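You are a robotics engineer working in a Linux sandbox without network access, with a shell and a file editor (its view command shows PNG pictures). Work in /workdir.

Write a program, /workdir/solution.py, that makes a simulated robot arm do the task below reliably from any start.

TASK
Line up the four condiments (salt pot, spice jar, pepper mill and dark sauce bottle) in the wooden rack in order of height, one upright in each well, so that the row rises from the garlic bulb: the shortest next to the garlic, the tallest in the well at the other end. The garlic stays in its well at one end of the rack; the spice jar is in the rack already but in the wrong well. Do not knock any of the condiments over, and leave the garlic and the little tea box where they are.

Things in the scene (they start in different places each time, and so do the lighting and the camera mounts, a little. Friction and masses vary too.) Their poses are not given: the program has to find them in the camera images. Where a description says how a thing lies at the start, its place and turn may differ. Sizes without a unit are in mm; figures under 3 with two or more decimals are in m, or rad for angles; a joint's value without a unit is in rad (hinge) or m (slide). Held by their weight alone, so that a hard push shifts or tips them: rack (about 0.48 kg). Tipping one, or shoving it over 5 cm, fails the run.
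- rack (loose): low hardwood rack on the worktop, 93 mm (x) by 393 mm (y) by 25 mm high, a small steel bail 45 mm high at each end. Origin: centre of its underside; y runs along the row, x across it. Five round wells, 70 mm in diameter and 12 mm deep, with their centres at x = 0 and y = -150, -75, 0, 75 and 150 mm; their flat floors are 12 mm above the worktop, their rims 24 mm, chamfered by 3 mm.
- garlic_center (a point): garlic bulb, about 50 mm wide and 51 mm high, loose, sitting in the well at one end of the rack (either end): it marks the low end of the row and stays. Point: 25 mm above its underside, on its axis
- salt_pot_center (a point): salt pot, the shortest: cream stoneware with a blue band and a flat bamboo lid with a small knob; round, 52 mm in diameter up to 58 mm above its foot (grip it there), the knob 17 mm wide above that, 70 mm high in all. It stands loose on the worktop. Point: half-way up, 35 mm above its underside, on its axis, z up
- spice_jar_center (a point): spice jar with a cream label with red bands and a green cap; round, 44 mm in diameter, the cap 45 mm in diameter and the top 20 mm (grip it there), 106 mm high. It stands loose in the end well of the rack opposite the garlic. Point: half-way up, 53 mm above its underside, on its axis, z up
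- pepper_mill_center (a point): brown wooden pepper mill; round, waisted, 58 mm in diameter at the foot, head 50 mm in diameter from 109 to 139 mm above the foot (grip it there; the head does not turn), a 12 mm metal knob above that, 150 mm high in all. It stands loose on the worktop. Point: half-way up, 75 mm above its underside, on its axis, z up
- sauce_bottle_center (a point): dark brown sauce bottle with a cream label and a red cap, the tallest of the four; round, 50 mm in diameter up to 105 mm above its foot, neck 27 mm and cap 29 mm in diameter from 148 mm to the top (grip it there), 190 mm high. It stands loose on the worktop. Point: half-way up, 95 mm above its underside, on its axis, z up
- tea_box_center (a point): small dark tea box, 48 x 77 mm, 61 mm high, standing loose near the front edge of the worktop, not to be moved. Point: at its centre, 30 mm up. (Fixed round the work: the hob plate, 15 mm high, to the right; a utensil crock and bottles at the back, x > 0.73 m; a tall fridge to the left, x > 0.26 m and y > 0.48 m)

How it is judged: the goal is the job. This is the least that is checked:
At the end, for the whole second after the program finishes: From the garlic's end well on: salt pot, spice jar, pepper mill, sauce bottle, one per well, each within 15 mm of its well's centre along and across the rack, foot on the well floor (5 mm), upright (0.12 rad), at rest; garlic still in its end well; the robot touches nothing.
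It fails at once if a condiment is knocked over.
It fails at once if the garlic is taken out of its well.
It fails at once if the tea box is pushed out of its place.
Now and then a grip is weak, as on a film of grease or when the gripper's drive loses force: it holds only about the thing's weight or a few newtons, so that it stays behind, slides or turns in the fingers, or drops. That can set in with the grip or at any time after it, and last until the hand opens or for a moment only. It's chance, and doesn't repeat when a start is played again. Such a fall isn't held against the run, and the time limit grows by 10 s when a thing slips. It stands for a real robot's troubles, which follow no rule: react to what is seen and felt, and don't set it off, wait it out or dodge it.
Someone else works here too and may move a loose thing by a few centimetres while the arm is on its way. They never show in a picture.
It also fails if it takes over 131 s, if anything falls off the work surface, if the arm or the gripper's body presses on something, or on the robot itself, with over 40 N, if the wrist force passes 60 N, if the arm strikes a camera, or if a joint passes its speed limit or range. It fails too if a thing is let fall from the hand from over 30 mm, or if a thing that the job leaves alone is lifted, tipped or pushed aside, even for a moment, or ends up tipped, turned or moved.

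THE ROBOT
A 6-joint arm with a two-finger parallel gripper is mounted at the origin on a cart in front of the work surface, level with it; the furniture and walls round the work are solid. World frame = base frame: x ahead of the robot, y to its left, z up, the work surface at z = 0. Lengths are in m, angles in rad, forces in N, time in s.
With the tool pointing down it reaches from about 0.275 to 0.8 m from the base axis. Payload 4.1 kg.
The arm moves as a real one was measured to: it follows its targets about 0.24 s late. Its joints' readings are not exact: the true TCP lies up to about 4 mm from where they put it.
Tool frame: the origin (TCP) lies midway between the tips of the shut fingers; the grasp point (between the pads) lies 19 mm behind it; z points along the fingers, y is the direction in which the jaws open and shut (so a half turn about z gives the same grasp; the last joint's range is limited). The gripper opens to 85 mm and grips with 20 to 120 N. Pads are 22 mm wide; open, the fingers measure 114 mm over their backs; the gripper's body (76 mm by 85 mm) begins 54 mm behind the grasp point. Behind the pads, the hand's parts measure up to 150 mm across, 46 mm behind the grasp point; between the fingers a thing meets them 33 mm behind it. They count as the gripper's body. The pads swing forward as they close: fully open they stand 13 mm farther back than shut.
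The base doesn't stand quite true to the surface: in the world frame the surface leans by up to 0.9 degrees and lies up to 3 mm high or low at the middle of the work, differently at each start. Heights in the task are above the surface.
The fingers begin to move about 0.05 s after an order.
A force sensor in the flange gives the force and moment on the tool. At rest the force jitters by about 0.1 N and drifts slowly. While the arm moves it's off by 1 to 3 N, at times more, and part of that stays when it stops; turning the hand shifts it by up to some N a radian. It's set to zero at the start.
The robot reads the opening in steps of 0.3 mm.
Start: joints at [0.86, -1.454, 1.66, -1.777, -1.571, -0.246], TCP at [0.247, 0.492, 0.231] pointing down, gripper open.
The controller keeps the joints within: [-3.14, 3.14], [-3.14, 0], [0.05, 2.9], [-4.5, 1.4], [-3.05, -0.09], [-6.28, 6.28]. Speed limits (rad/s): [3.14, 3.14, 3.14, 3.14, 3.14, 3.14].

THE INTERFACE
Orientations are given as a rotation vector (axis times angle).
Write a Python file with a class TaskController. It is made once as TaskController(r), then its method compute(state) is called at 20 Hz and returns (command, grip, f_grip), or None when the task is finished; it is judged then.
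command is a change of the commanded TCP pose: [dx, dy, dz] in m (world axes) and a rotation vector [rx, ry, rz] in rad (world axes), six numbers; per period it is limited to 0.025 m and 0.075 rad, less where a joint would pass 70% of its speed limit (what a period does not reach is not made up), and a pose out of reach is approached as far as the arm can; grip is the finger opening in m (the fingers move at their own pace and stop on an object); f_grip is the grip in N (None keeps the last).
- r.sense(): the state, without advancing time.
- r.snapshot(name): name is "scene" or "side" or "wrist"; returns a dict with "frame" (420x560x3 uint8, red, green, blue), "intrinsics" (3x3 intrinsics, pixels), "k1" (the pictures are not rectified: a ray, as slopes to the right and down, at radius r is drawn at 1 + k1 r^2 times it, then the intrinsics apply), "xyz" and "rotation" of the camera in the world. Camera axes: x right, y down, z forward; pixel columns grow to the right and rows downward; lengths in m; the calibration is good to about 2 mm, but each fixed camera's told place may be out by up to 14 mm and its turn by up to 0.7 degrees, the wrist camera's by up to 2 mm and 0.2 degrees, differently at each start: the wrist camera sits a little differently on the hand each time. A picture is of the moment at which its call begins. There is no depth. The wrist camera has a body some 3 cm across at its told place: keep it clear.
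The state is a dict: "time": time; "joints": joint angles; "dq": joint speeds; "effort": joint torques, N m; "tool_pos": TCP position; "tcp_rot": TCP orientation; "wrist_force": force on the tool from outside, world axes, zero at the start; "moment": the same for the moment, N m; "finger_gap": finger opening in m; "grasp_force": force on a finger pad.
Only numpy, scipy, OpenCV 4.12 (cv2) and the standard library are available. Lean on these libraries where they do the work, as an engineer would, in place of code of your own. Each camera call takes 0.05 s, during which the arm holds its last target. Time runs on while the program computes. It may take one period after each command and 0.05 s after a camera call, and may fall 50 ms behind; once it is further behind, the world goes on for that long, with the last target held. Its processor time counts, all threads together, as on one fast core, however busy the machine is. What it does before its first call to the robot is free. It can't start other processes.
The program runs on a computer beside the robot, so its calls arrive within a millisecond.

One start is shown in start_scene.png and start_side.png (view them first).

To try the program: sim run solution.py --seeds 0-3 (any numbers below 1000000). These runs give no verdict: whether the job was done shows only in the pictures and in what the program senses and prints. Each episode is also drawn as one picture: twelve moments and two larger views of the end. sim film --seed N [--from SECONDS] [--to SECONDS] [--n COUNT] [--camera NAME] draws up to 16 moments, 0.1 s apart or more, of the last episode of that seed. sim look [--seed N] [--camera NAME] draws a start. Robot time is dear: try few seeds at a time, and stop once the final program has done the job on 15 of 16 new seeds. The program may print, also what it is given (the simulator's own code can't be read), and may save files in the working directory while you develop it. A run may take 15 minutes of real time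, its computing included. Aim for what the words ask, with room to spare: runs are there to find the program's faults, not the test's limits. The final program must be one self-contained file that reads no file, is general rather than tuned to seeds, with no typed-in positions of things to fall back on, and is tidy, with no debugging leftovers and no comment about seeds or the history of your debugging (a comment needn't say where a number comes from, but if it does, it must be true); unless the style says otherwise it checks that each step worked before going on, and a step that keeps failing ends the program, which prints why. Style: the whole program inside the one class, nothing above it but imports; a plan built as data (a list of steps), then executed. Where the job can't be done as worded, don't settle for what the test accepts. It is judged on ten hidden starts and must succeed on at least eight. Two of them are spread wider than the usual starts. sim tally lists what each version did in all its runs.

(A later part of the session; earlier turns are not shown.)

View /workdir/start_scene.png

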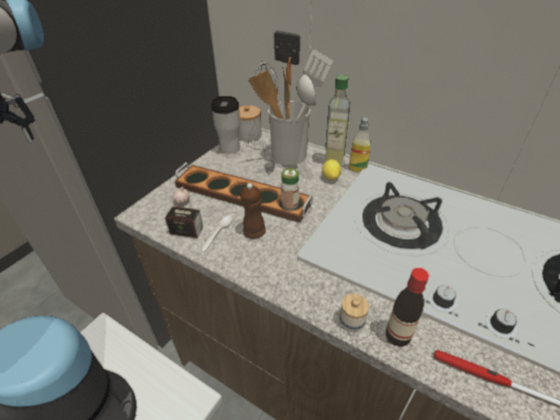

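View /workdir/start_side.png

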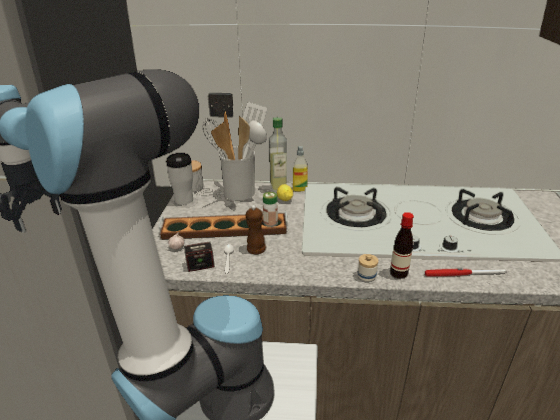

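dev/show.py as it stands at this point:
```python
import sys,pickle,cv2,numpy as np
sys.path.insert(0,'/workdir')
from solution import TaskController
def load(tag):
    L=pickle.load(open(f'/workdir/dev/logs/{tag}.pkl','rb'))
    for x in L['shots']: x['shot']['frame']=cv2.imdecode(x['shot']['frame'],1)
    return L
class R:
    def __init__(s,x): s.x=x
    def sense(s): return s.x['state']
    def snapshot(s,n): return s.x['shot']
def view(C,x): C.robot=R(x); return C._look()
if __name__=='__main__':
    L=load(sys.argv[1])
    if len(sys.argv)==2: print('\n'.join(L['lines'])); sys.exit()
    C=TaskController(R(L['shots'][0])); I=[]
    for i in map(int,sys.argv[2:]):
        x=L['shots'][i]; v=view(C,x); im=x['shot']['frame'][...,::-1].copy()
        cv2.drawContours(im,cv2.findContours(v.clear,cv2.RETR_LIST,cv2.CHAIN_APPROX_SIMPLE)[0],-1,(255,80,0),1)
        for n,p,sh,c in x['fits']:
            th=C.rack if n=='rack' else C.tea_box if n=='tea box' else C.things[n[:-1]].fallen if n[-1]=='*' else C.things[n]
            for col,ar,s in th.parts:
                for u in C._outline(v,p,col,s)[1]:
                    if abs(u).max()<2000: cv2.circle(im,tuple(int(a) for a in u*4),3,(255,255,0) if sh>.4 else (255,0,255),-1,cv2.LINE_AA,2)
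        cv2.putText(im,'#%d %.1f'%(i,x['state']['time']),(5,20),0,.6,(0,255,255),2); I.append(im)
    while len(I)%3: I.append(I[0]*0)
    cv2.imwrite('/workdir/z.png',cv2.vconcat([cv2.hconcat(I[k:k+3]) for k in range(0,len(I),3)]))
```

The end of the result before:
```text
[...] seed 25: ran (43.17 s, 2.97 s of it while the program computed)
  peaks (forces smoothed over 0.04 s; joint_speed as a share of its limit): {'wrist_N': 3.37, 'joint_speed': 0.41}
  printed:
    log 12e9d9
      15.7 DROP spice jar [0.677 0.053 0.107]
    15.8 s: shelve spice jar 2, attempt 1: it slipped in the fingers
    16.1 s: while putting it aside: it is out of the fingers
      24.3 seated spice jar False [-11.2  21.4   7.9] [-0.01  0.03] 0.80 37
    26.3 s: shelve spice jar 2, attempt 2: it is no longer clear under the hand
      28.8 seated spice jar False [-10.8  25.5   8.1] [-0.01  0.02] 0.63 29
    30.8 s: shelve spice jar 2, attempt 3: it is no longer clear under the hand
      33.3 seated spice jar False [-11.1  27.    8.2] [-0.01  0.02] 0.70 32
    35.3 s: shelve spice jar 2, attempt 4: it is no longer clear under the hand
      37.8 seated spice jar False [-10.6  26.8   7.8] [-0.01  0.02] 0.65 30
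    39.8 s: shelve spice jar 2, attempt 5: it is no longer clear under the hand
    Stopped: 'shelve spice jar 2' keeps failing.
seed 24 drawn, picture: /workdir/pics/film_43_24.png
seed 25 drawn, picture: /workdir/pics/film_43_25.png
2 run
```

```bash
cd /workdir; python3 dev/show.py 12e9d9 | awk '$1>16 && $1<31' | grep -E "jar" | cut -c1-140; python3 - <<'E'
import pickle,numpy as np
L=pickle.load(open('dev/logs/12e9d9.pkl','rb'));print([(i,round(x['state']['time'],1)) for i,x in enumerate(L['shots']) if x['state']['time']>16])
E
python3 dev/show.py df3855 | grep ROUTE | cut -c1-220; python3 dev/show.py df3855 | awk '$1>59 && $1<63'| cut -c1-170; sim film --seed 25 --from 24 --to 26.3 --n 2 --camera wrist; cp $(ls -t pics/part* | head -1) z.png
```

View /workdir/z.png

```text
21.25 #36 fit spice jar [671.5  70.   24.6] [-0. -0.] d [ 3.9  3.  -0. ] 0.15 16
21.25 #36 fit spice jar [678.2  97.5  24.6] [ 0. -0.] d [-1.4  2.5 -0. ] 0.31 28
21.25 #36 fit spice jar [685.8  23.6  24.6] [0. 0.] d [-1.8  0.6 -0. ] 0.39 35
21.25 #36 fit spice jar [664.5  64.2  24.6] [-0.  0.] d [0.8 1.2 0. ] 0.09 10
21.25 #36 fit spice jar [679.  -14.3  22.3] [0.082 0.129] d [-12.7  -8.2  16.7] 0.46 32
21.25 #36 fit spice jar [683.1  95.3   5.9] [-0.022 -0.024] d [5.5 3.3 0.4] 0.43 39
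21.25 #36 fit spice jar [669.6 163.8  19.5] [ 0.016 -0.093] d [-8.   8.8 13.9] 0.48 39
21.25 #36 fit spice jar [773.8  19.4  14.1] [-0.91  -0.406] d [ -5.8 -11.6  -6. ] 0.19 44
21.25 #36 fit spice jar [493.1 197.   39.6] [-0.962 -0.272] d [ 1.5 -1.9 -0.4] 0.05 8
21.25 #36 fit spice jar [781.5  57.2  -1. ] [-0.714 -0.651] d [  1.9  -5.8 -21.1] 0.18 40
21.25 #36 fit spice jar [772.6 -83.8   6.5] [0.997 0.007] d [ -7.   -2.7 -13.6] 0.14 20
21.25 #36 fit spice jar [612.   39.3  24.9] [ 0.819 -0.559] d [0.4 0.3 4.8] 0.20 50
21.25 #36 fit spice jar [601.2  -9.1  41.5] [ 0.997 -0.049] d [-2.4 -0.   1.4] 0.16 42
21.25 #36 fit spice jar [611.8  38.7  23.4] [ 0.821 -0.548] d [-0.3 -0.7 -1.6] 0.22 55
21.25 #36 fit spice jar [614.7  37.2  39.6] [ 0.796 -0.54 ] d [ 2.4 -2.   7.1] 0.20 49
21.25 #36 fit spice jar [611.7  38.9  23.5] [ 0.822 -0.557] d [ 0.3 -0.9  1.3] 0.19 47
21.25 #36 fit spice jar [613.4  44.8  31.7] [ 0.804 -0.583] d [ 1.1  5.6 20. ] 0.17 44
21.25 #36 fit spice jar [615.   36.5  61.6] [ 0.797 -0.482] d [ 3.6 -3.9  9. ] 0.20 50
21.25 #36 fit spice jar [607.7  36.3  32.7] [ 0.865 -0.492] d [-2.8 -4.7 -9.4] 0.17 44
21.25 #36 fit spice jar [610.7  46.7  35.4] [ 0.804 -0.583] d [-0.6  6.3  3.7] 0.15 41
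21.25 #36 fit spice jar [700.1 -16.8  13.4] [-0.796  0.593] d [ 7.8 -1.3  1.5] 0.02 6
21.25 #36 fit spice jar [693.5 -14.7  39.5] [-0.775  0.588] d [1.8 0.2 7.1] 0.03 7
21.25 #36 fit spice jar [694.7 -16.   25. ] [-0.834  0.552] d [ 2.1 -0.5  3. ] 0.01 4
21.25 #36 fit spice jar [693.3 -15.8  15.5] [-0.817  0.548] d [ 1.6 -0.8  4. ] 0.02 5
21.25 #36 fit spice jar [684.2 -18.8  50.3] [-0.752  0.629] d [-6.8 -4.8 -2.1] 0.01 4
21.25 #36 fit spice jar [693.9 -10.9  38. ] [-0.828  0.56 ] d [ 2.   3.7 -4. ] 0.02 6
21.25 #36 fit spice jar [694.1 -12.3  27.1] [-0.796  0.563] d [ 3.1  1.7 -4.5] 0.02 4
24.27 #37 fit spice jar [671.5 161.4  18.8] [-0.  0.] d [ 0.5  6.4 -0.3] 0.70 32
24.27 #37 fit spice jar [678.  110.   19.1] [0. 0.] d [ 2.9 -1.  -0. ] 0.60 27
24.27 #37 fit spice jar [671.5 161.4  18.8] [-0.  0.] d [ 4.5 -1.6 -0.3] 0.70 32
24.27 #37 fit spice jar [685.4 189.8  19.2] [-0. -0.] d [ 2.4 -5.2  0.1] 0.17 8
24.27 #37 fit spice jar [672.6 157.4  17.5] [-0.008  0.035] d [ 1.  -4.  -1.3] 0.80 37
26.27 #38 fit spice jar [668.5 159.7  18.7] [0. 0.] d [-3.1 -1.7 -0.1] 0.16 12
26.27 #38 fit spice jar [681.7 181.4  18.9] [-0.  0.] d [-1.9 -4.   0.1] 0.18 13
26.27 #38 fit spice jar [690.7 133.3  18.7] [-0.  0.] d [-0.8  7.9 -0.1] 0.26 15
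26.27 #38 fit spice jar [693.8 158.3  19.1] [0. 0.] d [-1.7  0.9  0.3] 0.23 15
28.77 #39 fit spice jar [671.3 164.1  18.7] [-0.  0.] d [-0.2  2.7 -0.1] 0.59 27
28.77 #39 fit spice jar [677.9 112.3  18.8] [-0.  0.] d [-1.6 -1.1  0. ] 0.53 24
28.77 #39 fit spice jar [671.4 164.1  18.7] [-0.  0.] d [-0.2 -1.3 -0.1] 0.59 27
28.77 #39 fit spice jar [669.1 205.5  18.9] [-0.  0.] d [-2.4  4.   0. ] 0.15 7
28.77 #39 fit spice jar [672.8 161.5  17.9] [-0.014  0.022] d [ 1.5 -2.6 -0.8] 0.63 29
30.77 #40 fit spice jar [669.5 164.8  18.6] [-0.  0.] d [-1.8  0.7 -0. ] 0.12 9
30.77 #40 fit spice jar [688.8 185.8  18.7] [-0.  0.] d [ 1.5 -2.3  0. ] 0.15 11
30.77 #40 fit spice jar [684.8 156.2  18.7] [-0.  0.] d [ 1.5  0.1 -0. ] 0.21 15
30.77 #40 fit spice jar [691.8 133.8  18.7] [-0.  0.] d [-3.5  5.7 -0. ] 0.24 13
[(33, 16.1), (34, 19.4), (35, 20.3), (36, 21.2), (37, 24.3), (38, 26.3), (39, 28.8), (40, 30.8), (41, 33.3), (42, 35.3), (43, 37.8), (44, 39.8)]
13.45 ROUTE [[0.703, -0.015, 0.107, 1.88], [0.692, 0.02, 0.107, 1.813], [0.675, 0.051, 0.107, 1.73], [0.669, 0.088, 0.107, 1.697], [0.686, 0.138, 0.107, 1.697]] room 0.011 0.022
15.30 ROUTE [[0.678, 0.046, 0.108, 1.744], [0.674, 0.062, 0.108, 1.727], [0.666, 0.074, 0.108, 1.705], [0.665, 0.095, 0.108, 1.697], [0.685, 0.138, 0.108, 1.697]] room 0.021 0.02
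26.00 ROUTE [[0.521, -0.053, 0.181, 1.699], [0.564, -0.04, 0.181, 1.763], [0.607, -0.017, 0.181, 1.842], [0.652, -0.001, 0.181, 1.873], [0.706, -0.015, 0.181, 1.873]] room 0.012 0.022
31.95 ROUTE [[0.521, -0.052, 0.182, 1.699], [0.565, -0.04, 0.182, 1.763], [0.607, -0.016, 0.182, 1.843], [0.653, -0.0, 0.182, 1.875], [0.706, -0.013, 0.182, 1.875]] room 0.012 0.021
34.20 ROUTE [[0.614, -0.012, 0.182, 1.856], [0.63, -0.006, 0.182, 1.863], [0.642, 0.005, 0.182, 1.871], [0.663, 0.007, 0.182, 1.875], [0.705, -0.012, 0.182, 1.875]] room 0.012 0.022
44.75 ROUTE [[0.412, -0.22, 0.139, 1.697], [0.444, -0.151, 0.139, 1.57], [0.522, -0.057, 0.139, 1.411], [0.616, 0.025, 0.139, 1.348], [0.699, 0.061, 0.139, 1.348]] room 0.021 -0.001
48.40 ROUTE [[0.616, 0.025, 0.139, 1.348], [0.627, 0.036, 0.139, 1.348], [0.633, 0.047, 0.139, 1.348], [0.651, 0.057, 0.139, 1.348], [0.697, 0.061, 0.139, 1.348]] room 0.021 -0.0
60.05 ROUTE [[0.411, -0.333, 0.059, 1.7], [0.442, -0.23, 0.059, 1.7], [0.484, -0.045, 0.059, 1.7], [0.556, 0.132, 0.059, 1.7], [0.676, 0.211, 0.059, 1.7]] room 0.021 0.024
67.36 ROUTE [[0.411, -0.333, 0.06, 1.7], [0.442, -0.23, 0.06, 1.7], [0.484, -0.045, 0.06, 1.7], [0.556, 0.132, 0.06, 1.7], [0.676, 0.211, 0.06, 1.7]] room 0.021 0.024
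72.51 ROUTE [[0.59, 0.174, 0.06, 1.7], [0.617, 0.196, 0.06, 1.7], [0.638, 0.203, 0.06, 1.7], [0.656, 0.205, 0.06, 1.7], [0.675, 0.21, 0.06, 1.7]] room 0.021 0.024
59.15 #173 fit salt pot [ 411.1 -332.9    4.3] [0.001 0.   ] d [-0.   0.3  0.7] 0.88 123
60.05 #174 HELD salt pot [ 0.3 -0.8 27. ] [0.005 0.01 ] d [-0.8 -0.2  0.4] 0.81 114 gap 52.1 gf 5.3 [0.2 0.2 0.9] [ 411. -333.   32.]
60.05 ROUTE [[0.411, -0.333, 0.059, 1.7], [0.442, -0.23, 0.059, 1.7], [0.484, -0.045, 0.059, 1.7], [0.556, 0.132, 0.059, 1.7], [0.676, 0.211, 0.059, 1.7]] room 0.021 0.02
60.15 #175 HELD salt pot [ 0.3 -0.9 27. ] [0.005 0.011] d [-0.  0. -0.] 0.83 116 gap 52.1 gf 5.3 [ 0.2 -0.   1.2] [ 411. -333.   32.]
60.40 #176 HELD salt pot [ 0.4 -0.9 28. ] [0.004 0.01 ] d [-0.   0.1 -1. ] 0.85 123 gap 52.1 gf 5.2 [-0.4  0.2  0.7] [ 411. -333.   33.]
61.95 #177 HELD salt pot [-2.  -1.7 27.6] [-0.021  0.006] d [-0.5 -2.5  0.4] 0.53 69 gap 52.1 gf 5.0 [-0.1 -0.4 -0.3] [ 411. -333.   21.]
61.95 #177 HELD salt pot [-0.4 -1.2 19.9] [-0.001  0.012] d [-0.2 -0.9  8.1] 0.60 77 gap 52.1 gf 5.0 [-0.1 -0.4 -0.3] [ 411. -333.   21.]
61.95 #177 HELD salt pot [ 0.2 -0.9 16.5] [0.01  0.011] d [-1.5 11.6 10.1] 0.81 104 gap 52.1 gf 5.0 [-0.1 -0.4 -0.3] [ 411. -333.   21.]
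61.95 #177 HELD salt pot [13.9 -7.3 17.5] [-0.228  0.121] d [-6.6  0.8  8.9] 0.47 70 gap 52.1 gf 5.0 [-0.1 -0.4 -0.3] [ 411. -333.   21.]
61.95 #177 HELD salt pot [-3.9 -3.4 38.8] [-0.073  0.053] d [-1.9 -4.6  4.2] 0.46 62 gap 52.1 gf 5.0 [-0.1 -0.4 -0.3] [ 411. -333.   21.]
61.95 #177 HELD salt pot [-4.1 -2.5 38.1] [-0.057  0.027] d [-3.  10.8  3. ] 0.49 66 gap 52.1 gf 5.0 [-0.1 -0.4 -0.3] [ 411. -333.   21.]
61.95 #177 HELD salt pot [23.6 -4.6 14.2] [-0.403  0.081] d [-4.7  7.  26.7] 0.35 56 gap 52.1 gf 5.0 [-0.1 -0.4 -0.3] [ 411. -333.   21.]
61.95 #177 HELD salt pot [-5.  -2.2 41.1] [-0.064  0.018] d [-0.6 -5.5 16.9] 0.50 67 gap 52.1 gf 5.0 [-0.1 -0.4 -0.3] [ 411. -333.   21.]
61.95 #177 HELD salt pot [-5.6 -1.1 40.5] [-0.047  0.001] d [-1.9 13.1 15.2] 0.48 64 gap 52.1 gf 5.0 [-0.1 -0.4 -0.3] [ 411. -333.   21.]
61.95 #177 HELD salt pot [28.6  9.  53.4] [-0.314 -0.016] d [ 8.7 10.1  2. ] 0.13 17 gap 52.1 gf 5.0 [-0.1 -0.4 -0.3] [ 411. -333.   21.]
61.95 stand salt pot True hand -3.0 foot +7.4 [ 0.41  -0.333 -0.003] [-0.1 -0.4 -0.3]
picture: /workdir/pics/part_7_25.png
```

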